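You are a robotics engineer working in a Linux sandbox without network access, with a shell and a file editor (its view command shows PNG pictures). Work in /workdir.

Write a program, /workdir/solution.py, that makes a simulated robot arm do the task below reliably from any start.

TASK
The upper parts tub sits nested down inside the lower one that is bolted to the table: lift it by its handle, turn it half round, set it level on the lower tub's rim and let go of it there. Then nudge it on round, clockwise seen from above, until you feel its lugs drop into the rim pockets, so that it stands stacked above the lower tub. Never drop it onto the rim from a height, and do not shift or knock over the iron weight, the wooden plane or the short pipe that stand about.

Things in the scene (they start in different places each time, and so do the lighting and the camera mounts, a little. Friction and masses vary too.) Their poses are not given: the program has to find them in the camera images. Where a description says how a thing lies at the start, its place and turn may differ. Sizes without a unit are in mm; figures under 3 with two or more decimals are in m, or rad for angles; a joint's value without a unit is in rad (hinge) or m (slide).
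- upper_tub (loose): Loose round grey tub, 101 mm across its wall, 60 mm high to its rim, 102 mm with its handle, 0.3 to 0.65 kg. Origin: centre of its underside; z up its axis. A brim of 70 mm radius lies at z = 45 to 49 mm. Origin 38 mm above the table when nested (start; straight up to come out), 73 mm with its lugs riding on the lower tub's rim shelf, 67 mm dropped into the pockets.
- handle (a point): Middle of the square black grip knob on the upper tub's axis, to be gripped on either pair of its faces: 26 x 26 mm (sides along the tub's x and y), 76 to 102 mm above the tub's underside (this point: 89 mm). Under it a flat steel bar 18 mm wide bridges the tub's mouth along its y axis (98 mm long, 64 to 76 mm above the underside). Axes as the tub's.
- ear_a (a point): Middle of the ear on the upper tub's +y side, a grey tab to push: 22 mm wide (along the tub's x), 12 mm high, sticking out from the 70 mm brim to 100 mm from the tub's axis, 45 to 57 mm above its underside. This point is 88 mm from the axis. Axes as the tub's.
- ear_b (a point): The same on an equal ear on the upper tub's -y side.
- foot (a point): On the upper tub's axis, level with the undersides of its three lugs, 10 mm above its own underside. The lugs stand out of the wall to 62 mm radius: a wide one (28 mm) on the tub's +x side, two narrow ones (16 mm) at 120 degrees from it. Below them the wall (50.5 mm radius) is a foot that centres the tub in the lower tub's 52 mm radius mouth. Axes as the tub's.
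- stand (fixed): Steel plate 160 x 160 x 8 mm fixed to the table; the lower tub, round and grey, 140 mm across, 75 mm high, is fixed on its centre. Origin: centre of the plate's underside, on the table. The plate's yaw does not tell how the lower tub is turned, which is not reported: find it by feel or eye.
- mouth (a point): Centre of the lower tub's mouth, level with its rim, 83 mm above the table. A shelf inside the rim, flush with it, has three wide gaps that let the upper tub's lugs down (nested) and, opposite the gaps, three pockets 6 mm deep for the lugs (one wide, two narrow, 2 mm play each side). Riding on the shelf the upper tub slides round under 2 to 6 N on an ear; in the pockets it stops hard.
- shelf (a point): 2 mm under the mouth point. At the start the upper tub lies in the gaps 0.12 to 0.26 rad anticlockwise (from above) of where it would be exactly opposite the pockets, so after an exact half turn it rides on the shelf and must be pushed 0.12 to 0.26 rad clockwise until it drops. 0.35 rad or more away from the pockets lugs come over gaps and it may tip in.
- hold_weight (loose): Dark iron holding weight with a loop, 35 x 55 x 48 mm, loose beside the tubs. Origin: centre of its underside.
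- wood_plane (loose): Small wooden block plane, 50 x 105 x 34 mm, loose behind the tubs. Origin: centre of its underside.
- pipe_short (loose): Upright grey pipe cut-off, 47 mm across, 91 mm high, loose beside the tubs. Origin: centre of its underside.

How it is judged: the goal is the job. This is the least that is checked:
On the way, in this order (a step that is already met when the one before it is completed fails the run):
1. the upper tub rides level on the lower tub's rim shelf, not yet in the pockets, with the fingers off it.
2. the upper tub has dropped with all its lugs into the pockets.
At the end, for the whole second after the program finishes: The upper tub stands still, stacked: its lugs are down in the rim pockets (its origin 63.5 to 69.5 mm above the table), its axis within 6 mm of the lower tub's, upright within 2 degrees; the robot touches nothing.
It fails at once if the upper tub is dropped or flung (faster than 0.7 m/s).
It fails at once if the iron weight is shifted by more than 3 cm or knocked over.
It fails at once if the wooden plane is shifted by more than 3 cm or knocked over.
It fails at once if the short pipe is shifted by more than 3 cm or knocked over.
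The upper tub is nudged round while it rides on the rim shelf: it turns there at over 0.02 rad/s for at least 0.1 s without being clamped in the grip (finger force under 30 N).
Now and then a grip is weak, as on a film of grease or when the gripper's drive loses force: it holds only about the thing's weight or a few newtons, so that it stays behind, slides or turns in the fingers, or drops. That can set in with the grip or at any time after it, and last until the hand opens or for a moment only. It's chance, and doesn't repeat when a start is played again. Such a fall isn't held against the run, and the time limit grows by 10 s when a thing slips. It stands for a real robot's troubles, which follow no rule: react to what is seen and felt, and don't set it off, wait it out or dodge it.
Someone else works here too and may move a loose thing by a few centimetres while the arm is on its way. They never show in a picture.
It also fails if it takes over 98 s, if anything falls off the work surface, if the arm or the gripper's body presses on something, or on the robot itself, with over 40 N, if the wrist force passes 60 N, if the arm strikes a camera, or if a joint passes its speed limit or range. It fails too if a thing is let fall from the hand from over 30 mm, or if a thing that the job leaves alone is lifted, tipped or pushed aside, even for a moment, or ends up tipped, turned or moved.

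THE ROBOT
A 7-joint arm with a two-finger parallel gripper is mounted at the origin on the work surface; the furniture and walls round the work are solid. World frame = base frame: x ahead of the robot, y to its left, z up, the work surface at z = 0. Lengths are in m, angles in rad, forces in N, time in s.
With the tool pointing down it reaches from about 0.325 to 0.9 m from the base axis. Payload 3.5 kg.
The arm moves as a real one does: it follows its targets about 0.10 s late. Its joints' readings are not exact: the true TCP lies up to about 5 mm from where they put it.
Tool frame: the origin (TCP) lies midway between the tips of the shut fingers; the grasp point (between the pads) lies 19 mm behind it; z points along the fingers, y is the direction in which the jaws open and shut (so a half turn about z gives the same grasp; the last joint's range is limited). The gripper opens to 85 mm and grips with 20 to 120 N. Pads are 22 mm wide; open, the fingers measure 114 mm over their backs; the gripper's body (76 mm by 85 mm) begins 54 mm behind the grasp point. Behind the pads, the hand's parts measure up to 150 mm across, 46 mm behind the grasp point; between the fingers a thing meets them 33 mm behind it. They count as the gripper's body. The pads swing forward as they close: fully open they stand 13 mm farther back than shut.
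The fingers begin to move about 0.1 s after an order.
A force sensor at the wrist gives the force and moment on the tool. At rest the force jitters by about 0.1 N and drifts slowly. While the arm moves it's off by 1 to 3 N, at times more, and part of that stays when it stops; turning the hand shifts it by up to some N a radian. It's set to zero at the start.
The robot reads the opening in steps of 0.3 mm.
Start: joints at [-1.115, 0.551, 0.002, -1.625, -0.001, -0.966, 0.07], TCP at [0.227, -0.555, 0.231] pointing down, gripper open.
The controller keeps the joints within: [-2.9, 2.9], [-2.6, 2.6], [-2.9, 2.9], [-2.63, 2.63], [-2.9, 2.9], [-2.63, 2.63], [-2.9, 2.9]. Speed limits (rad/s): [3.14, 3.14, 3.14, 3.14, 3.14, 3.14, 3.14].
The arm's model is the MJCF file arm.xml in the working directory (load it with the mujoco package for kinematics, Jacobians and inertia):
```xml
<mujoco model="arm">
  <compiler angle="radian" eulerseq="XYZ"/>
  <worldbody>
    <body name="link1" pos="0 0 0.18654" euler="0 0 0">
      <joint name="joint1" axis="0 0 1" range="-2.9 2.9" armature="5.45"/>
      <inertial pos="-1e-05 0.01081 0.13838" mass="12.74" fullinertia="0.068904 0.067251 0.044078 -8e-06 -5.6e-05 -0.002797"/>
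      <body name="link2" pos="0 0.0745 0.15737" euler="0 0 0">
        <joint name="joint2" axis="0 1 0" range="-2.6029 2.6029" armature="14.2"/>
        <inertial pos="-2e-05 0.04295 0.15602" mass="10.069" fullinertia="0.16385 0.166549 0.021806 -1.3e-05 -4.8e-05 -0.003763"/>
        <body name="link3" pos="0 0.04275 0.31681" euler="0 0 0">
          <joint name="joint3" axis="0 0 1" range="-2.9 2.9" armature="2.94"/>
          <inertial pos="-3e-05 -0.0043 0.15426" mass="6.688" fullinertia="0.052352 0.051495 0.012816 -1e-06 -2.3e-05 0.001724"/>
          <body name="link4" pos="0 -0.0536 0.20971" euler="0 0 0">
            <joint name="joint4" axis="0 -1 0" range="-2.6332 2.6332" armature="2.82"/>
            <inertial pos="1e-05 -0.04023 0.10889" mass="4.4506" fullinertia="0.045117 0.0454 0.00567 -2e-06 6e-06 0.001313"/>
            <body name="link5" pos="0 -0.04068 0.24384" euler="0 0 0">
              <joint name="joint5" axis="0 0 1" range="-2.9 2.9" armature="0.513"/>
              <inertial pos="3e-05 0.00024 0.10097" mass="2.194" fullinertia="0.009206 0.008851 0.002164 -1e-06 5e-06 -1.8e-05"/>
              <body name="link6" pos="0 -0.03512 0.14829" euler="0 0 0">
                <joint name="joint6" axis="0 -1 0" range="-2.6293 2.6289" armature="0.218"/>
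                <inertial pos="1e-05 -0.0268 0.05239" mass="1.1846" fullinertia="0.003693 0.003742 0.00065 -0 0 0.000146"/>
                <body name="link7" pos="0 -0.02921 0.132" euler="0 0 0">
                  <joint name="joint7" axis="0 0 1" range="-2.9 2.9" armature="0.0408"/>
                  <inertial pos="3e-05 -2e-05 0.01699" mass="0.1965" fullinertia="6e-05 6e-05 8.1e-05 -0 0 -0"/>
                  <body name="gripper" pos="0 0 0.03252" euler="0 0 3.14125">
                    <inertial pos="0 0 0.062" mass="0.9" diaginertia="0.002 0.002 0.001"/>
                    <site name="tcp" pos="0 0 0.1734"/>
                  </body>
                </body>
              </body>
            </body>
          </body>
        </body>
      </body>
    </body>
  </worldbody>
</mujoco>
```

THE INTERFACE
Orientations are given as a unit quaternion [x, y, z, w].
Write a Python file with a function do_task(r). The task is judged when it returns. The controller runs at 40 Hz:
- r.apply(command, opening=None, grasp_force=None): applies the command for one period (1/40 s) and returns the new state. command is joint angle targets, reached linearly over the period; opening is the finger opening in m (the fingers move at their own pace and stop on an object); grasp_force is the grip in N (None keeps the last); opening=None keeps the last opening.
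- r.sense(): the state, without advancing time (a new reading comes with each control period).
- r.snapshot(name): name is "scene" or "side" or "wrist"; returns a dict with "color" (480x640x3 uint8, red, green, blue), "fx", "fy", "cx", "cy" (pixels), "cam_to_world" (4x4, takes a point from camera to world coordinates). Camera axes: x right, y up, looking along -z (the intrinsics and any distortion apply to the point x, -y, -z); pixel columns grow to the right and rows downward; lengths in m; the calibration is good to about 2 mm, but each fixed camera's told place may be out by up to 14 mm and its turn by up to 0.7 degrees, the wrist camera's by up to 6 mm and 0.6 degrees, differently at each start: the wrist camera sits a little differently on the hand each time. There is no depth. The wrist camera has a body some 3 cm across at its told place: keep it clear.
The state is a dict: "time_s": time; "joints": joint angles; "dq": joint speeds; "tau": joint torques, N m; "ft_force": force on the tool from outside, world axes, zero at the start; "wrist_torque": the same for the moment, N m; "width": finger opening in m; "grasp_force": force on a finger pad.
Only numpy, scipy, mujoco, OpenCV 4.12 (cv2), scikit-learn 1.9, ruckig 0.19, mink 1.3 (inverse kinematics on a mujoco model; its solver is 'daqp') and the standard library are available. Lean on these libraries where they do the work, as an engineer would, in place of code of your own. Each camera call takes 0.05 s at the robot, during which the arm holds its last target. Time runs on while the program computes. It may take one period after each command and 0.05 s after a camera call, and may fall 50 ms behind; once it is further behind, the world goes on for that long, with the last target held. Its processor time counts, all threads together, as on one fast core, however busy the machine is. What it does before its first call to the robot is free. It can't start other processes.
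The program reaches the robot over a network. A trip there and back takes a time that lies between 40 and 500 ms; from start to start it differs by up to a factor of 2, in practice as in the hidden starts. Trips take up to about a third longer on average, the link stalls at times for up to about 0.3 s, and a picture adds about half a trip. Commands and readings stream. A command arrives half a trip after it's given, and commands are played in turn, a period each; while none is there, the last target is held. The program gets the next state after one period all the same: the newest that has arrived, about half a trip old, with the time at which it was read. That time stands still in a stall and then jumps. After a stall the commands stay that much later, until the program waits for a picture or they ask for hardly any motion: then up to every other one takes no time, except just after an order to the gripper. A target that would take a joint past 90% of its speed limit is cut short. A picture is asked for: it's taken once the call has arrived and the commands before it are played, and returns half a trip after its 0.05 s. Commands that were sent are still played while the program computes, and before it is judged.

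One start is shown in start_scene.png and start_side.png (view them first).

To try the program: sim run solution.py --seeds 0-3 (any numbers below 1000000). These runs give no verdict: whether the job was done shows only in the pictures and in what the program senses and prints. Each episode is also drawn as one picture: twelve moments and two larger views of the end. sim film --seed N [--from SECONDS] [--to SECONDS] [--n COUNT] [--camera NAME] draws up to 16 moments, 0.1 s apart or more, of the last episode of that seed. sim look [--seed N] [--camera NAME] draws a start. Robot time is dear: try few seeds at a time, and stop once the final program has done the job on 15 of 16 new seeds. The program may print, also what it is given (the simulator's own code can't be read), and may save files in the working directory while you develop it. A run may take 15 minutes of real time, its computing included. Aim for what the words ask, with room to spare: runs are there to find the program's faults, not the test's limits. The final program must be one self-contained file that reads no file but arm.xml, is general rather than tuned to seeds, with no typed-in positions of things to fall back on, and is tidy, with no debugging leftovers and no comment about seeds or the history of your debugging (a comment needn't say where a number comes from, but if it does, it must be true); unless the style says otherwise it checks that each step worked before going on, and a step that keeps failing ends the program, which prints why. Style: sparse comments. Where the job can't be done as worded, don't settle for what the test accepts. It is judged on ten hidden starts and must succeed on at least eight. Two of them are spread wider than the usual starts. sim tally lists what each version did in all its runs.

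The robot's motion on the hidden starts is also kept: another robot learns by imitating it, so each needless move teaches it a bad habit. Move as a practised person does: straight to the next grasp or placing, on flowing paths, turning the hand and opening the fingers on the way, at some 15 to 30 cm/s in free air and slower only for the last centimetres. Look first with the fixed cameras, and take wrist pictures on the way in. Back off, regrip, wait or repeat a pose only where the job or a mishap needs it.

View /workdir/start_scene.png

View /workdir/start_side.png

```bash
cd /workdir; ls -la; sim --help; nproc; python -V
```

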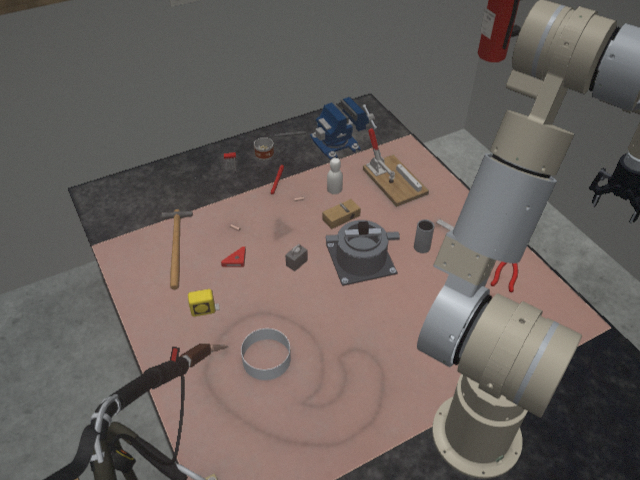

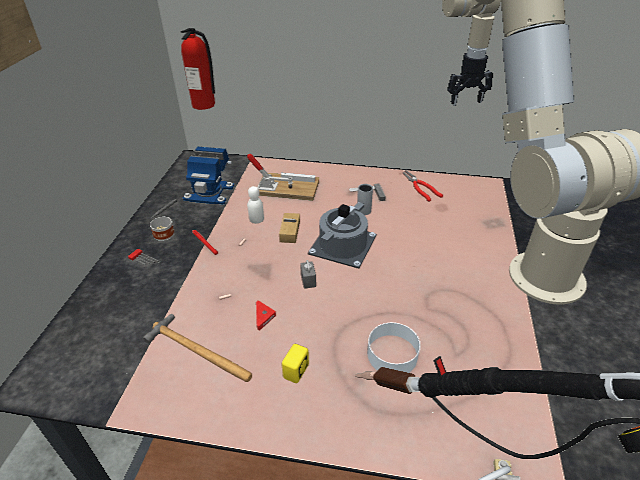

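```text
total 984
drwxr-xr-x  3 agent agent   4096 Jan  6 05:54 .
drwxr-xr-x 23 root  root    4096 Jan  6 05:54 ..
-rw-r--r--  1 agent agent   2423 Jan  1  1970 arm.xml
drwxr-xr-x  2 agent agent   4096 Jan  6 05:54 pics
-rw-r--r--  1 agent agent 463429 Jan  1  1970 start_scene.png
-rw-r--r--  1 agent agent 523097 Jan  1  1970 start_side.png
usage: sim [-h] {run,look,film,tally} ...

positional arguments:
  {run,look,film,tally}

options:
  -h, --help            show this help message and exit
4
Python 3.13.15
```

```bash
cd /workdir; for c in run look film tally; do sim $c --help; done; ls pics; sim look --seed 1; sim look --seed 2 --camera wrist; python -c "
import cv2
a=cv2.imread('start_scene.png')[180:310,280:450];b=cv2.imread('start_side.png')[165:295,260:430]
cv2.imwrite('/tmp/c.png',cv2.resize(cv2.hconcat([a,b]),None,fx=5,fy=5,interpolation=cv2.INTER_CUBIC))"
```

View /tmp/c.png

```text
usage: sim run [-h] [--seeds SEEDS] [--film] program

positional arguments:
  program

options:
  -h, --help     show this help message and exit
  --seeds SEEDS
  --film
usage: sim look [-h] [--seed SEED] [--camera CAMERA]

options:
  -h, --help       show this help message and exit
  --seed SEED
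  --camera CAMERA
usage: sim film [-h] [--seed SEED] [--from START] [--to STOP] [--n N]
                [--camera CAMERA]

options:
  -h, --help       show this help message and exit
  --seed SEED
  --from START
  --to STOP
  --n N
  --camera CAMERA
usage: sim tally [-h] [program]

positional arguments:
  program

options:
  -h, --help  show this help message and exit
picture: /workdir/pics/look_1.png
picture: /workdir/pics/look_2.png
```

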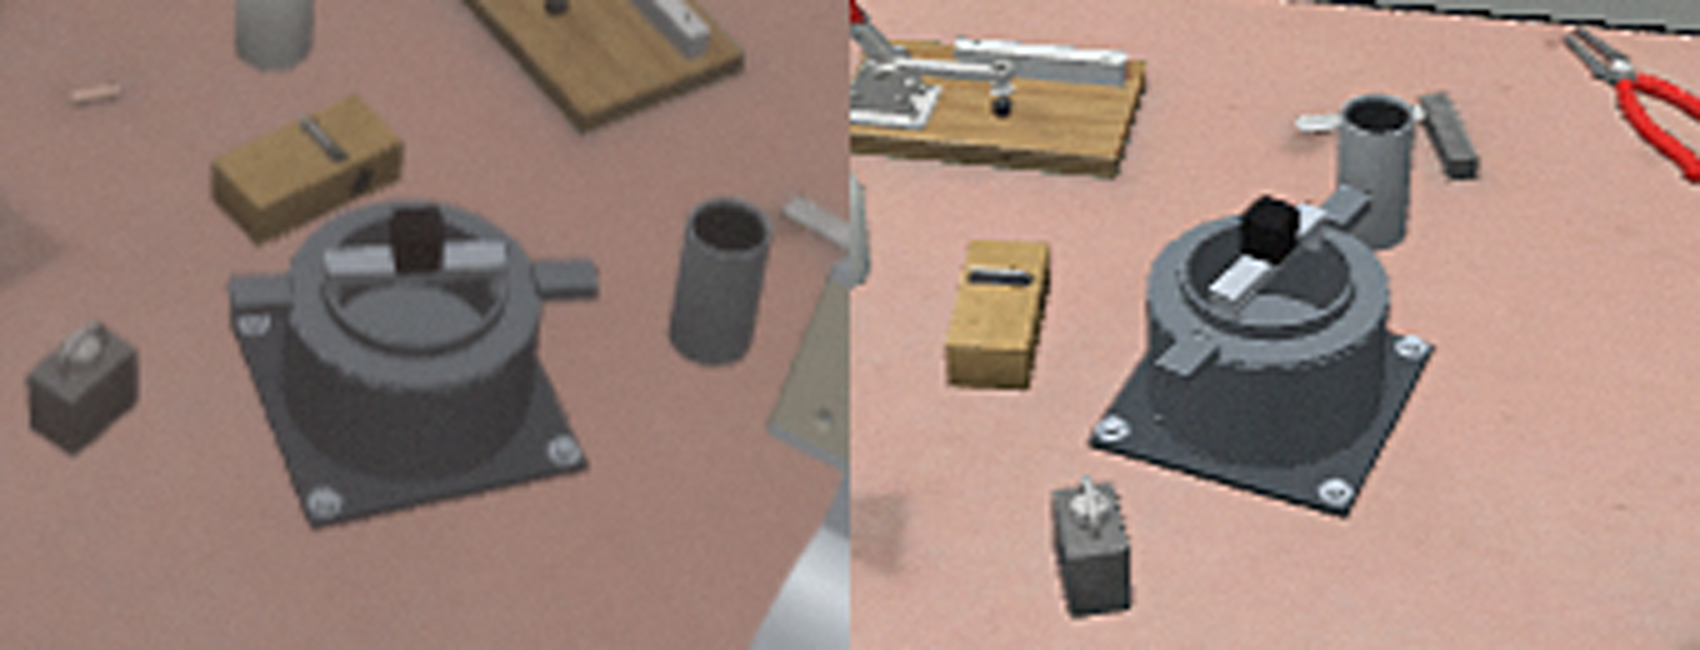

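View /workdir/pics/look_1.png

View /workdir/pics/look_2.png

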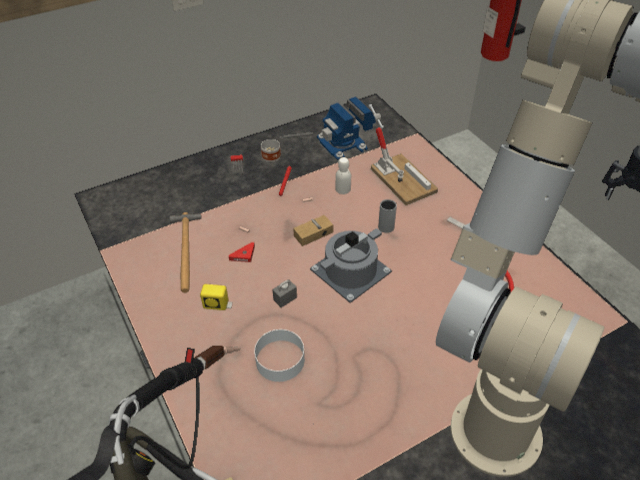

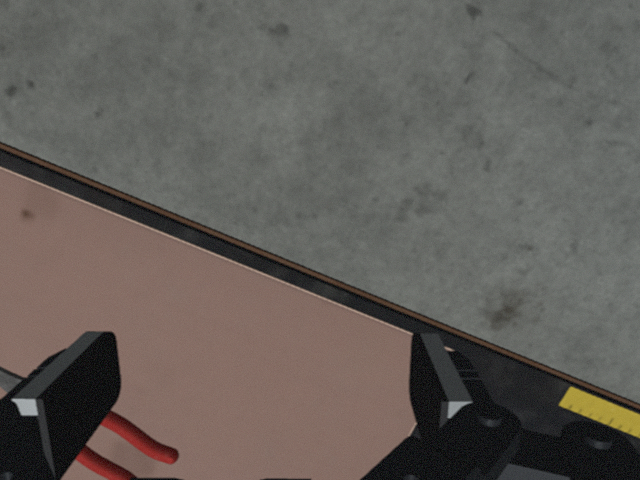

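```bash
cd /workdir; mkdir -p data; cat > probe0.py <<'E'
import numpy as np, pickle, time, os
def do_task(r):
    s=r.sense(); d={'s':s}
    for n in ('scene','side','wrist'):
        d[n]=r.snapshot(n); print(n, r.sense()['time_s'])
    k=len([f for f in os.listdir('data') if f.startswith('p0_')])
    pickle.dump(d,open('data/p0_%d_%d.pkl'%(k,os.getpid()),'wb'))
    np.set_printoptions(precision=4,suppress=True)
    if k==0:
        print(s)
    for n in ('scene','side','wrist'):
        print({k:v for k,v in d[n].items() if k!='color'})
E
time sim run probe0.py --seeds 0-7; ls data
```

```text
seed 0: ran (2.46 s)
  peaks (forces smoothed over 0.04 s; joint_speed as a share of its limit): {'wrist_N': 0.16, 'joint_speed': 0.0}
  printed:
    scene 0.2667
    side 0.65
    wrist 1.0167
    {'fx': 630.5226263532631, 'fy': 630.5226263532631, 'cx': 327.3285884054133, 'cy': 231.99519089174203, 'cam_to_world': array([[-0.5332,  0.6038, -0.5926, -0.4016],
           [-0.8457, -0.3993,  0.354 ,  0.6232],
           [-0.0229,  0.6899,  0.7235,  1.3063],
           [ 0.    ,  0.    ,  0.    ,  1.    ]])}
    {'fx': 483.49963670680495, 'fy': 483.49963670680495, 'cx': 322.80020071408717, 'cy': 233.5093423792467, 'cam_to_world': array([[-0.984 ,  0.1068, -0.1425,  0.4232],
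           [-0.178 , -0.6153,  0.7679,  1.0551],
           [-0.0056,  0.781 ,  0.6245,  0.921 ],
           [ 0.    ,  0.    ,  0.    ,  1.    ]])}
    {'fx': 491.30803370175965, 'fy': 491.30803370175965, 'cx': 322.96724044828, 'cy': 244.4588694442009, 'cam_to_world': array([[-0.9253,  0.3663,  0.0979,  0.2358],
           [-0.3792, -0.8929, -0.2428, -0.6234],
           [-0.0015, -0.2618,  0.9651,  0.3725],
           [ 0.    ,  0.    ,  0.    ,  1.    ]])}
seed 1: ran (2.64 s, 0.07 s of it while the program computed)
  peaks (forces smoothed over 0.04 s; joint_speed as a share of its limit): {'wrist_N': 0.16, 'joint_speed': 0.0}
  printed:
    scene 0.35
    side 0.7833
    wrist 1.225
    {'time_s': 0.0, 'joints': array([-1.1152,  0.5514,  0.0033, -1.6246,  0.0001, -0.9656,  0.0703]), 'dq': array([-0.0046, -0.0001,  0.001 ,  0.0026,  0.0015,  0.0018,  0.0007]), 'tau': array([ -0.0183, -69.9254,  -5.7269,  18.8656,  -1.2061,  -0.0834,
             0.021 ]), 'ft_force': array([0., 0., 0.]), 'wrist_torque': array([ 0.0037, -0.0086,  0.0025]), 'grasp_force': 0.0, 'width': 0.085484}
    {'fx': 630.5226263532631, 'fy': 630.5226263532631, 'cx': 327.3285884054133, 'cy': 231.99519089174203, 'cam_to_world': array([[-0.496 ,  0.6188, -0.6092, -0.382 ],
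           [-0.8683, -0.3601,  0.3411,  0.6439],
           [-0.0084,  0.6982,  0.7159,  1.3013],
           [ 0.    ,  0.    ,  0.    ,  1.    ]])}
    {'fx': 483.49963670680495, 'fy': 483.49963670680495, 'cx': 322.80020071408717, 'cy': 233.5093423792467, 'cam_to_world': array([[-0.9875,  0.0973, -0.1238,  0.441 ],
           [-0.1574, -0.6249,  0.7647,  1.0592],
           [-0.003 ,  0.7746,  0.6324,  0.9451],
           [ 0.    ,  0.    ,  0.    ,  1.    ]])}
    {'fx': 491.30803370175965, 'fy': 491.30803370175965, 'cx': 322.96724044828, 'cy': 244.4588694442009, 'cam_to_world': array([[-0.9253,  0.3663,  0.0979,  0.2358],
           [-0.3792, -0.8929, -0.2428, -0.6234],
           [-0.0015, -0.2618,  0.9651,  0.3725],
           [ 0.    ,  0.    ,  0.    ,  1.    ]])}
seed 2: ran (2.52 s, 0.07 s of it while the program computed)
  peaks (forces smoothed over 0.04 s; joint_speed as a share of its limit): {'wrist_N': 0.16, 'joint_speed': 0.0}
  printed:
    scene 0.3583
    side 0.7333
    wrist 1.0583
    {'fx': 630.5226263532631, 'fy': 630.5226263532631, 'cx': 327.3285884054133, 'cy': 231.99519089174203, 'cam_to_world': array([[-0.5019,  0.6214, -0.6016, -0.4089],
           [-0.8649, -0.365 ,  0.3445,  0.6293],
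           [-0.0055,  0.6933,  0.7206,  1.3069],
           [ 0.    ,  0.    ,  0.    ,  1.    ]])}
    {'fx': 483.49963670680495, 'fy': 483.49963670680495, 'cx': 322.80020071408717, 'cy': 233.5093423792467, 'cam_to_world': array([[-0.9839,  0.0936, -0.152 ,  0.4483],
           [-0.1767, -0.6311,  0.7553,  1.0591],
           [-0.0252,  0.77  ,  0.6375,  0.9416],
           [ 0.    ,  0.    ,  0.    ,  1.    ]])}
    {'fx': 491.30803370175965, 'fy': 491.30803370175965, 'cx': 322.96724044828, 'cy': 244.4588694442009, 'cam_to_world': array([[-0.9253,  0.3663,  0.0979,  0.2358],
           [-0.3792, -0.8929, -0.2428, -0.6234],
           [-0.0015, -0.2618,  0.9651,  0.3725],
           [ 0.    ,  0.    ,  0.    ,  1.    ]])}
seed 3: ran (2.5 s)
  peaks (forces smoothed over 0.04 s; joint_speed as a share of its limit): {'wrist_N': 0.16, 'joint_speed': 0.0}
  printed:
    scene 0.2917
    side 0.6417
    wrist 1.0917
    {'fx': 630.5226263532631, 'fy': 630.5226263532631, 'cx': 327.3285884054133, 'cy': 231.99519089174203, 'cam_to_world': array([[-0.4787,  0.6343, -0.607 , -0.3967],
           [-0.8778, -0.331 ,  0.3463,  0.6428],
           [ 0.0187,  0.6986,  0.7153,  1.3118],
           [ 0.    ,  0.    ,  0.    ,  1.    ]])}
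    {'fx': 483.49963670680495, 'fy': 483.49963670680495, 'cx': 322.80020071408717, 'cy': 233.5093423792467, 'cam_to_world': array([[-0.976 ,  0.153 , -0.1547,  0.4226],
           [-0.2166, -0.6151,  0.7581,  1.0602],
           [ 0.0208,  0.7735,  0.6335,  0.9397],
           [ 0.    ,  0.    ,  0.    ,  1.    ]])}
    {'fx': 491.30803370175965, 'fy': 491.30803370175965, 'cx': 322.96724044828, 'cy': 244.4588694442009, 'cam_to_world': array([[-0.9253,  0.3663,  0.0979,  0.2358],
           [-0.3792, -0.8929, -0.2428, -0.6234],
           [-0.0015, -0.2618,  0.9651,  0.3725],
           [ 0.    ,  0.    ,  0.    ,  1.    ]])}
seed 4: ran (2.71 s)
  peaks (forces smoothed over 0.04 s; joint_speed as a share of its limit): {'wrist_N': 0.16, 'joint_speed': 0.0}
  printed:
    scene 0.3417
    side 0.8583
    wrist 1.275
    {'fx': 630.5226263532631, 'fy': 630.5226263532631, 'cx': 327.3285884054133, 'cy': 231.99519089174203, 'cam_to_world': array([[-0.505 ,  0.6274, -0.5927, -0.3916],
           [-0.8631, -0.3601,  0.3542,  0.6519],
           [ 0.0088,  0.6904,  0.7234,  1.3298],
           [ 0.    ,  0.    ,  0.    ,  1.    ]])}
    {'fx': 483.49963670680495, 'fy': 483.49963670680495, 'cx': 322.80020071408717, 'cy': 233.5093423792467, 'cam_to_world': array([[-0.9764,  0.1531, -0.1521,  0.4306],
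           [-0.2144, -0.6062,  0.7658,  1.0577],
           [ 0.025 ,  0.7804,  0.6248,  0.9465],
           [ 0.    ,  0.    ,  0.    ,  1.    ]])}
    {'fx': 491.30803370175965, 'fy': 491.30803370175965, 'cx': 322.96724044828, 'cy': 244.4588694442009, 'cam_to_world': array([[-0.9253,  0.3663,  0.0979,  0.2358],
           [-0.3792, -0.8929, -0.2428, -0.6234],
           [-0.0015, -0.2618,  0.9651,  0.3725],
           [ 0.    ,  0.    ,  0.    ,  1.    ]])}
seed 5: ran (2.6 s)
  peaks (forces smoothed over 0.04 s; joint_speed as a share of its limit): {'wrist_N': 0.16, 'joint_speed': 0.0}
  printed:
    scene 0.425
    side 0.8167
    wrist 1.2
    {'fx': 630.5226263532631, 'fy': 630.5226263532631, 'cx': 327.3285884054133, 'cy': 231.99519089174203, 'cam_to_world': array([[-0.5011,  0.6075, -0.6163, -0.3928],
           [-0.8654, -0.3546,  0.3541,  0.6563],
           [-0.0034,  0.7108,  0.7034,  1.3054],
           [ 0.    ,  0.    ,  0.    ,  1.    ]])}
    {'fx': 483.49963670680495, 'fy': 483.49963670680495, 'cx': 322.80020071408717, 'cy': 233.5093423792467, 'cam_to_world': array([[-0.9878,  0.0857, -0.1299,  0.4486],
           [-0.1545, -0.6389,  0.7536,  1.0491],
           [-0.0185,  0.7645,  0.6444,  0.9345],
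           [ 0.    ,  0.    ,  0.    ,  1.    ]])}
    {'fx': 491.30803370175965, 'fy': 491.30803370175965, 'cx': 322.96724044828, 'cy': 244.4588694442009, 'cam_to_world': array([[-0.9253,  0.3663,  0.0979,  0.2358],
           [-0.3792, -0.8929, -0.2428, -0.6234],
           [-0.0015, -0.2618,  0.9651,  0.3725],
           [ 0.    ,  0.    ,  0.    ,  1.    ]])}
seed 6: ran (2.47 s)
  peaks (forces smoothed over 0.04 s; joint_speed as a share of its limit): {'wrist_N': 0.16, 'joint_speed': 0.0}
  printed:
    scene 0.2667
    side 0.6667
    wrist 0.95
    {'fx': 630.5226263532631, 'fy': 630.5226263532631, 'cx': 327.3285884054133, 'cy': 231.99519089174203, 'cam_to_world': array([[-0.5159,  0.6042, -0.6072, -0.3822],
           [-0.8564, -0.3807,  0.3488,  0.6584],
           [-0.0205,  0.7   ,  0.7139,  1.3312],
           [ 0.    ,  0.    ,  0.    ,  1.    ]])}
    {'fx': 483.49963670680495, 'fy': 483.49963670680495, 'cx': 322.80020071408717, 'cy': 233.5093423792467, 'cam_to_world': array([[-0.9819,  0.1173, -0.1486,  0.4225],
           [-0.1892, -0.6357,  0.7484,  1.0567],
           [-0.0067,  0.763 ,  0.6464,  0.9527],
           [ 0.    ,  0.    ,  0.    ,  1.    ]])}
    {'fx': 491.30803370175965, 'fy': 491.30803370175965, 'cx': 322.96724044828, 'cy': 244.4588694442009, 'cam_to_world': array([[-0.9253,  0.3663,  0.0979,  0.2358],
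           [-0.3792, -0.8929, -0.2428, -0.6234],
           [-0.0015, -0.2618,  0.9651,  0.3725],
           [ 0.    ,  0.    ,  0.    ,  1.    ]])}
seed 7: ran (2.39 s)
  peaks (forces smoothed over 0.04 s; joint_speed as a share of its limit): {'wrist_N': 0.16, 'joint_speed': 0.0}
  printed:
    scene 0.2667
    side 0.6333
    wrist 0.9833
    {'fx': 630.5226263532631, 'fy': 630.5226263532631, 'cx': 327.3285884054133, 'cy': 231.99519089174203, 'cam_to_world': array([[-0.5123,  0.6005, -0.614 , -0.417 ],
           [-0.8587, -0.3666,  0.358 ,  0.6364],
           [-0.0101,  0.7107,  0.7035,  1.2995],
           [ 0.    ,  0.    ,  0.    ,  1.    ]])}
    {'fx': 483.49963670680495, 'fy': 483.49963670680495, 'cx': 322.80020071408717, 'cy': 233.5093423792467, 'cam_to_world': array([[-0.9775,  0.1451, -0.1534,  0.4226],
           [-0.2104, -0.61  ,  0.764 ,  1.0402],
           [ 0.0173,  0.779 ,  0.6267,  0.9194],
           [ 0.    ,  0.    ,  0.    ,  1.    ]])}
    {'fx': 491.30803370175965, 'fy': 491.30803370175965, 'cx': 322.96724044828, 'cy': 244.4588694442009, 'cam_to_world': array([[-0.9253,  0.3663,  0.0979,  0.2358],
           [-0.3792, -0.8929, -0.2428, -0.6234],
           [-0.0015, -0.2618,  0.9651,  0.3725],
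           [ 0.    ,  0.    ,  0.    ,  1.    ]])}
8 run
p0_0_971.pkl
p0_1_974.pkl
p0_2_972.pkl
p0_3_973.pkl
p0_4_1003.pkl
p0_5_1005.pkl
p0_6_1012.pkl
p0_7_1009.pkl

real	0m39.352s
user	0m0.040s
sys	0m0.020s
```

```bash
cd /workdir; cat > /tmp/m.py <<'E'
import pickle,glob,cv2,numpy as np,mujoco
np.set_printoptions(precision=4,suppress=True)
fs=sorted(glob.glob('data/p0_*'))
rows=[]
for f in fs:
    d=pickle.load(open(f,'rb'))
    t=[]
    for n in('scene','side'):
        s=d[n];T=s['cam_to_world']
        # rectify on z=0.087
        g=np.mgrid[0.85:0.3:-0.00125,0.25:-0.3:-0.00125]
        P=np.stack([g[0],g[1],0*g[0]+0.087],-1)
        c=(P-T[:3,3])@T[:3,:3]
        u=s['cx']+s['fx']*c[...,0]/-c[...,2];v=s['cy']-s['fy']*c[...,1]/-c[...,2]
        t.append(cv2.remap(s['color'][...,::-1],u.astype('f4'),v.astype('f4'),cv2.INTER_CUBIC))
    rows.append(np.hstack(t))
im=np.vstack([np.hstack(rows[i:i+2]) for i in range(0,8,2)])
cv2.imwrite('/tmp/c.png',im)
m=mujoco.MjModel.from_xml_path('arm.xml');D=mujoco.MjData(m);D.qpos[:]=d['s']['joints'];mujoco.mj_kinematics(m,D)
H=np.eye(4);H[:3,:3]=D.site_xmat[0].reshape(3,3);H[:3,3]=D.site_xpos[0];print(H);print(np.linalg.inv(H)@d['wrist']['cam_to_world'])
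cv2.imwrite('/tmp/w.png',np.vstack([np.hstack([pickle.load(open(f,'rb'))['wrist']['color'][280:,:,::-1] for f in fs[i:i+2]]) for i in range(0,8,2)]))
E
python /tmp/m.py
```

View /tmp/c.png

View /tmp/w.png

```text
[[ 0.3787 -0.9255  0.0016  0.228 ]
 [-0.9255 -0.3787  0.0008 -0.5551]
 [-0.0001 -0.0018 -1.      0.2311]
 [ 0.      0.      0.      1.    ]]
[[ 0.0005  0.9651  0.2617  0.0662]
 [ 1.     -0.0004 -0.0004  0.0185]
 [-0.0003  0.2617 -0.9651 -0.1414]
 [ 0.      0.      0.      1.    ]]
```

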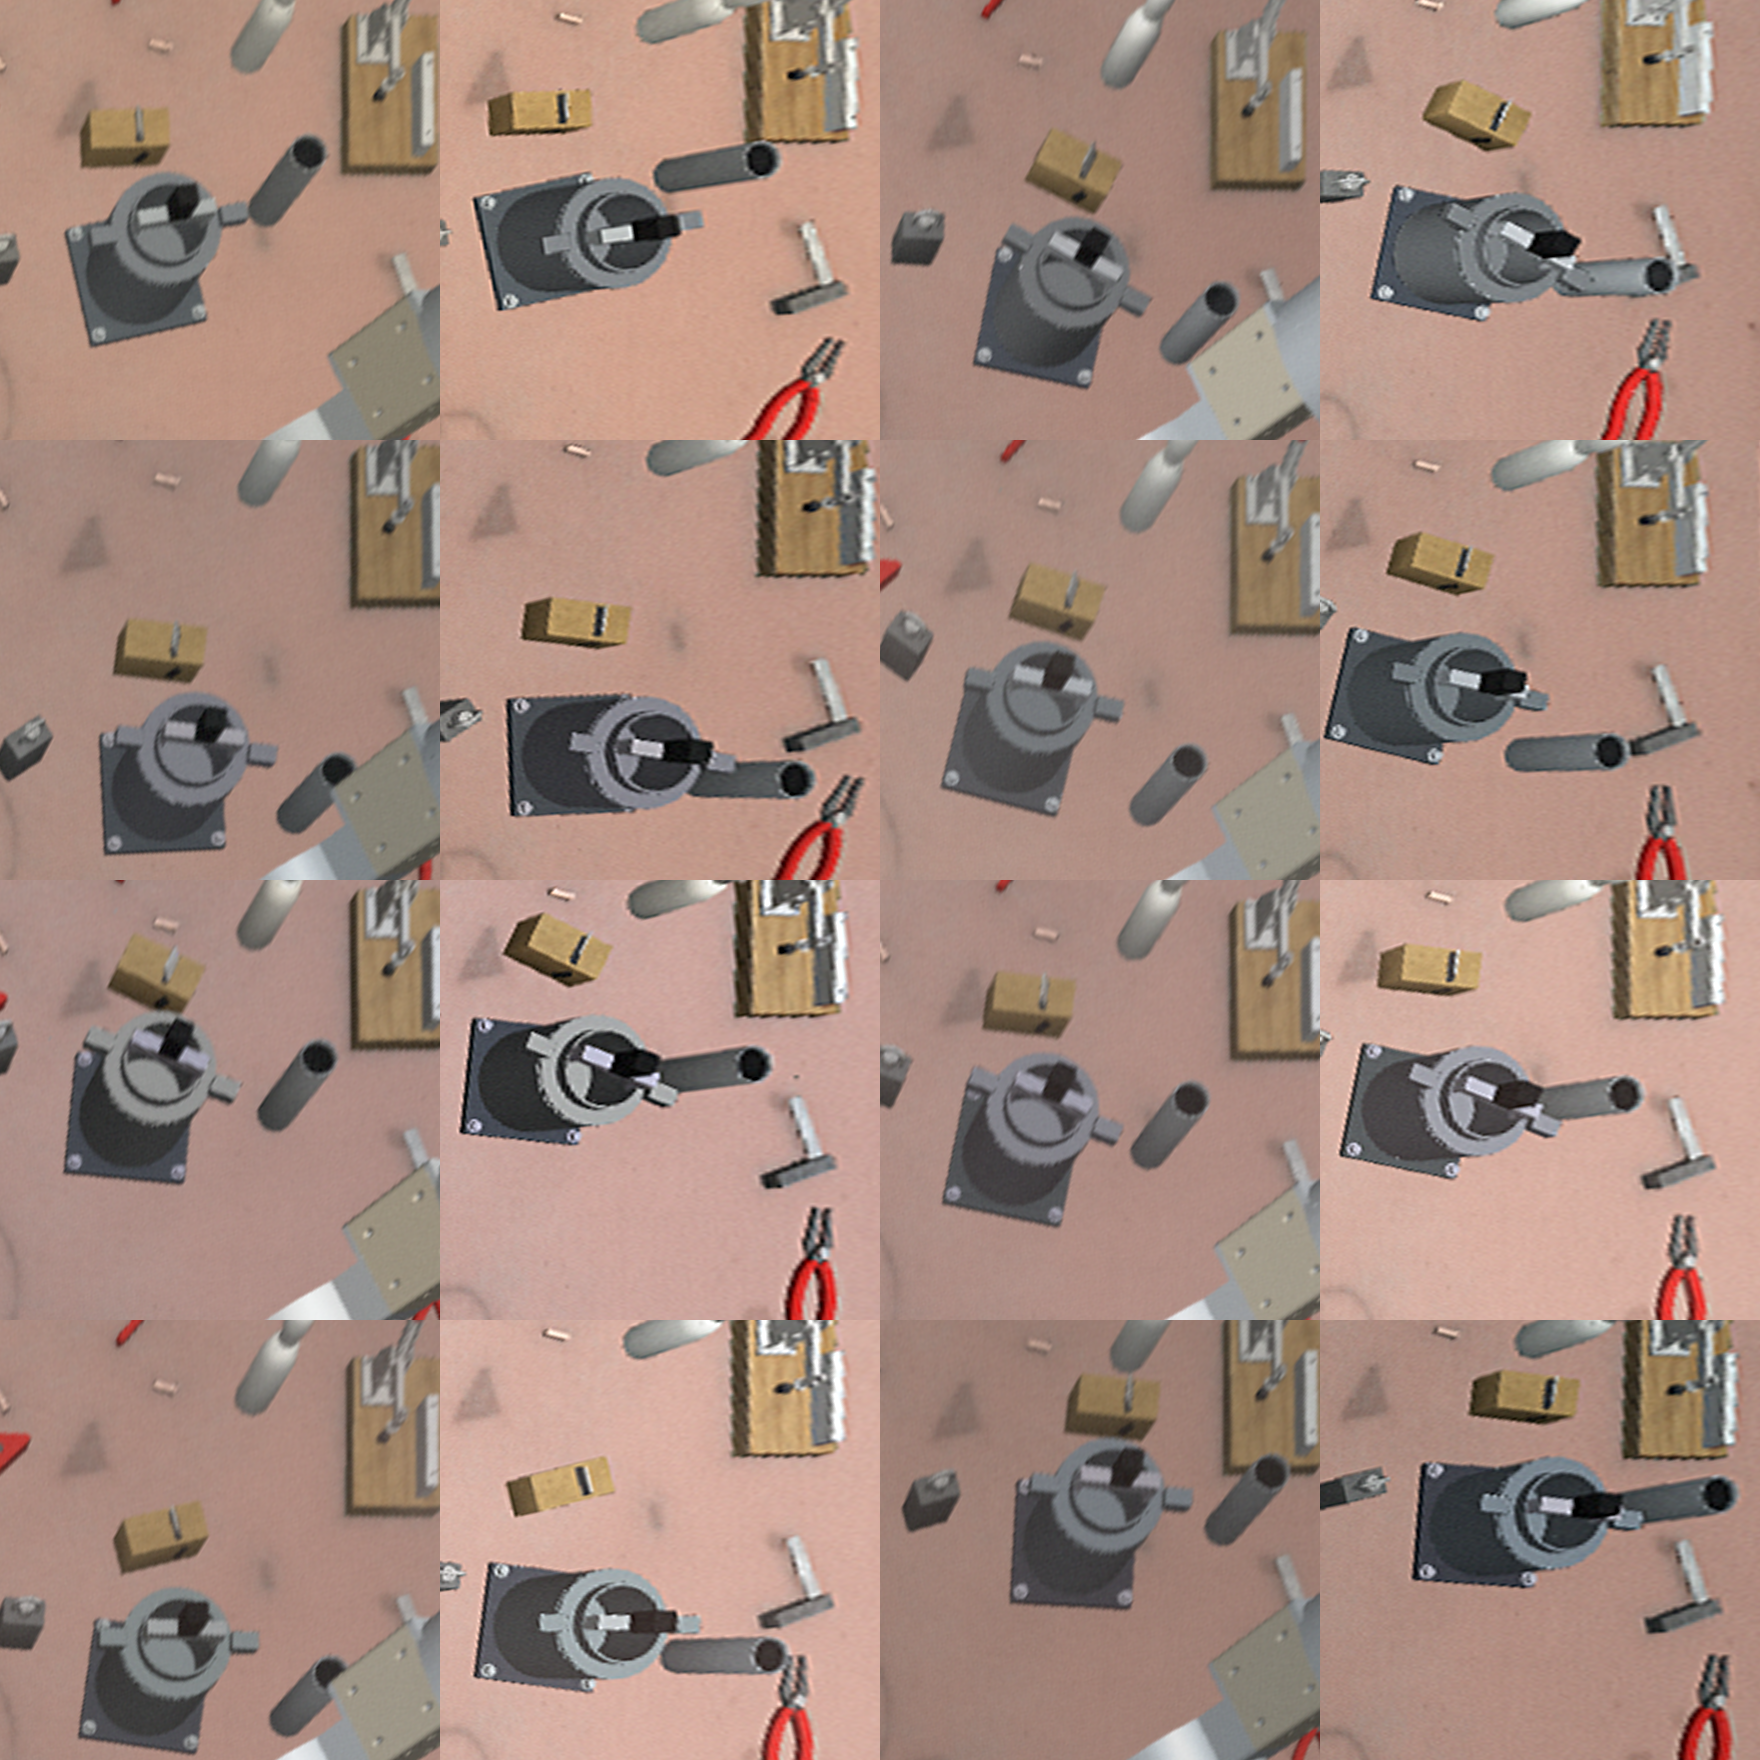

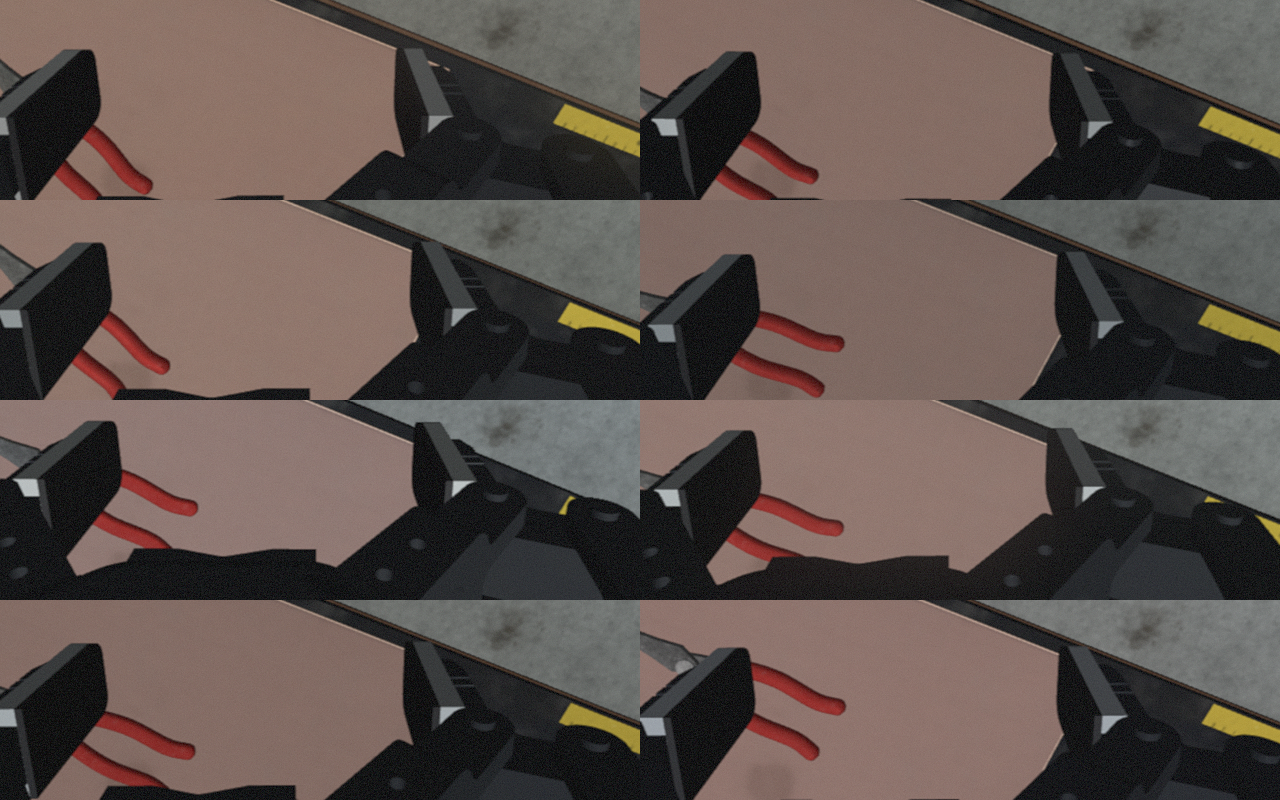

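```bash
cd /workdir; cat > /tmp/co.py <<'E'
import pickle,glob,cv2,numpy as np,time
from scipy.spatial.transform import Rotation
def frame(p,yaw=0.):
    T=np.eye(4);T[:3,:3]=Rotation.from_euler('z',yaw).as_matrix();T[:3,3]=p;return T
def move(T,P): return P@T[:3,:3].T+T[:3,3]
def project(shot,P):
    c=move(np.linalg.inv(shot['cam_to_world']),P)
    return np.stack([shot['cx']-shot['fx']*c[...,0]/c[...,2],shot['cy']+shot['fy']*c[...,1]/c[...,2]],-1)
def circle(r,n=48):
    a=np.arange(n)*2*np.pi/n;return r*np.c_[np.cos(a),np.sin(a)]
def rect(hx,y0,y1): return np.array([[hx,y0],[hx,y1],[-hx,y1],[-hx,y0]])
def at(o,z): return np.c_[o,np.full(len(o),z)]
PARTS=[(circle(.07),-.03,.049,55,125),(rect(.011,.07,.1),.045,.057,70,125),(rect(.011,-.1,-.07),.045,.057,70,125),
(circle(.0505),.049,.06,65,125),(circle(.047),.06,.06,75,75),(rect(.009,-.049,.049),.064,.076,90,190),(rect(.013,-.013,.013),.076,.102,15,20)]
def search(shot,centre,half,cell,yaws,z=.1):
    n=int(half/cell);g=np.arange(-n,n+1)*cell
    X,Y=np.meshgrid(centre[0]+g,centre[1]+g)
    uv=project(shot,np.dstack([X,Y,np.full_like(X,z)])).astype('f4')
    grey=cv2.cvtColor(shot['color'],cv2.COLOR_RGB2GRAY).astype('f4')
    col=shot['color'].astype('f4')
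    view=cv2.remap(col,uv,None,cv2.INTER_LINEAR,borderMode=cv2.BORDER_REPLICATE)
    tint=(view.max(2)-view.min(2))/(view.max(2)+20)
    view=view.mean(2)
    eye=shot['cam_to_world'][:3,3];m=int(.11/cell);out=[]
    for yaw in yaws:
        T=frame([*centre,.038],yaw);tp=np.zeros((2*m+1,2*m+1),'u1')
        def px(P):
            P=move(T,P);P=eye+(P-eye)*((z-eye[2])/(P[:,2:]-eye[2]));return np.rint(((P[:,:2]-centre)/cell+m)*16).astype('i4')
        for o,z0,z1,s,t in PARTS:
            a,b=px(at(o,z0)),px(at(o,z1))
            cv2.fillConvexPoly(tp,cv2.convexHull(np.vstack([a,b])),s,cv2.LINE_8,4);cv2.fillConvexPoly(tp,b,t,cv2.LINE_8,4)
        mask=(tp>0).astype('f4');N=mask.sum();t=(tp-tp[tp>0].mean())*mask;t=(t/np.linalg.norm(t)).astype('f4')
        cc=lambda a,k:cv2.matchTemplate(a,k,cv2.TM_CCORR)
        var=cc(view**2,mask)-cc(view,mask)**2/N
        out.append(cc(view,t)/np.sqrt(np.maximum(var,0)+N*25)-2*cc(tint,mask)/N)
    return np.array(out),g[m:-m]
if __name__=='__main__':
  for f in sorted(glob.glob('data/p0_*')):
    d=pickle.load(open(f,'rb'))
    for n in('scene','side'):
        t=time.process_time();yaws=np.arange(-8,8)*np.pi/16;c=np.array([.6,0])
        S,g=search(d[n],c,.45,.004,yaws);k,i,j=np.unravel_index(S.argmax(),S.shape)
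        M=S.max(0);b=M[i,j];M[max(i-12,0):i+13,max(j-12,0):j+13]=-1
        print(n,np.round([c[0]+g[j],c[1]+g[i],yaws[k],b,M.max(),time.process_time()-t],3),end='  ')
    print()
E
python /tmp/co.py
```

```text
scene [0.568 0.04  0.196 0.668 0.211 0.251]  side [0.56  0.028 0.196 0.658 0.161 0.098]  
scene [ 0.512  0.008 -0.393  0.631  0.124  0.089]  side [ 0.54   0.008 -0.393  0.563  0.089  0.069]  
scene [0.468 0.008 0.    0.603 0.236 0.069]  side [ 0.46  -0.008  0.     0.54   0.144  0.081]  
scene [ 0.532  0.048 -0.196  0.674  0.158  0.064]  side [ 0.54   0.072 -0.196  0.471  0.084  0.057]  
scene [ 0.616  0.048 -0.393  0.658  0.204  0.082]  side [ 0.612  0.052 -0.393  0.59   0.138  0.061]  
scene [ 0.568  0.048 -0.393  0.624  0.17   0.058]  side [ 0.576  0.052 -0.393  0.539  0.132  0.075]  
scene [0.448 0.028 0.    0.62  0.193 0.072]  side [0.472 0.032 0.    0.542 0.194 0.064]  
scene [ 0.632 -0.036  0.     0.663  0.178  0.081]  side [ 0.608 -0.044 -0.196  0.519  0.079  0.079]
```

```bash
cd /workdir; sed '/^if __name__/,$d' /tmp/co.py > probe1.py; cat >> probe1.py <<'E'
import mujoco,mink,os
model=mujoco.MjModel.from_xml_path('arm.xml');cfg=mink.Configuration(model)
task=mink.FrameTask('tcp','site',1.,1.);post=mink.PostureTask(model,cost=[0,0,1,0,0,0,0]);post.set_target(np.zeros(7))
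def fk(q):
    cfg.update(q);return cfg.get_transform_frame_to_world('tcp','site').as_matrix()
def ik(p,q):
    T=frame(p[:3],p[3])@np.diag([1,-1,-1,1.]);task.set_target(mink.SE3.from_matrix(T));cfg.update(q)
    for _ in range(2): cfg.integrate_inplace(mink.solve_ik(cfg,[task,post],1.,'daqp',damping=1e-8),1.)
    return cfg.q.copy()
def do_task(r):
    s=r.sense();q=np.array(s['joints']);T=fk(q);p=np.r_[T[:3,3],np.arctan2(T[1,0],T[0,0])]
    est=[];shots=[];log=[]
    for n in('scene','side'):
        sh=r.snapshot(n);yaws=np.arange(-8,8)*np.pi/16;c=np.array([.6,0])
        S,g=search(sh,c,.45,.004,yaws);k,i,j=np.unravel_index(S.argmax(),S.shape);est.append([c[0]+g[j],c[1]+g[i],yaws[k]])
    x,y,a=np.mean(est,0);a+=np.pi/2
    def go(goal,T,op,hold=8):
        nonlocal p,q
        n=int(T*40);goal=np.array(goal)
        for i in range(1,n+1+hold):
            u=min(i/n,1);u=u**3*(10-15*u+6*u*u);q=ik(p+(goal-p)*u,q);log.append((q,r.apply(q,opening=op)))
        p=goal
        sh=r.snapshot('wrist');shots.append((sh,r.sense(),q,op))
    go([x,y,.185,a],3,.06)
    go([x,y,.185,a-np.pi/2],1.2,.06)
    go([x,y,.185,a-np.pi],1.2,.06)
    go([x,y,.16,a-np.pi],.6,.06)
    go([x,y,.23,a-np.pi],.6,.06)
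    pickle.dump((est,shots,log),open('data/p1_%d.pkl'%os.getpid(),'wb'))
E
sim run probe1.py --seeds 0-2; ls data
```

```text
seed 0: ran (11.8 s, 0.1 s of it while the program computed)
  peaks (forces smoothed over 0.04 s; joint_speed as a share of its limit): {'wrist_N': 2.8, 'joint_speed': 0.76}
seed 1: ran (11.64 s)
  peaks (forces smoothed over 0.04 s; joint_speed as a share of its limit): {'wrist_N': 1.43, 'joint_speed': 0.76}
seed 2: ran (11.66 s)
  peaks (forces smoothed over 0.04 s; joint_speed as a share of its limit): {'wrist_N': 1.73, 'joint_speed': 0.76}
seed 0 drawn, picture: /workdir/pics/film_11_0.png
seed 1 drawn, picture: /workdir/pics/film_11_1.png
seed 2 drawn, picture: /workdir/pics/film_11_2.png
3 run
p0_0_971.pkl
p0_1_974.pkl
p0_2_972.pkl
p0_3_973.pkl
p0_4_1003.pkl
p0_5_1005.pkl
p0_6_1012.pkl
p0_7_1009.pkl
p1_1112.pkl
p1_1114.pkl
p1_1115.pkl
```

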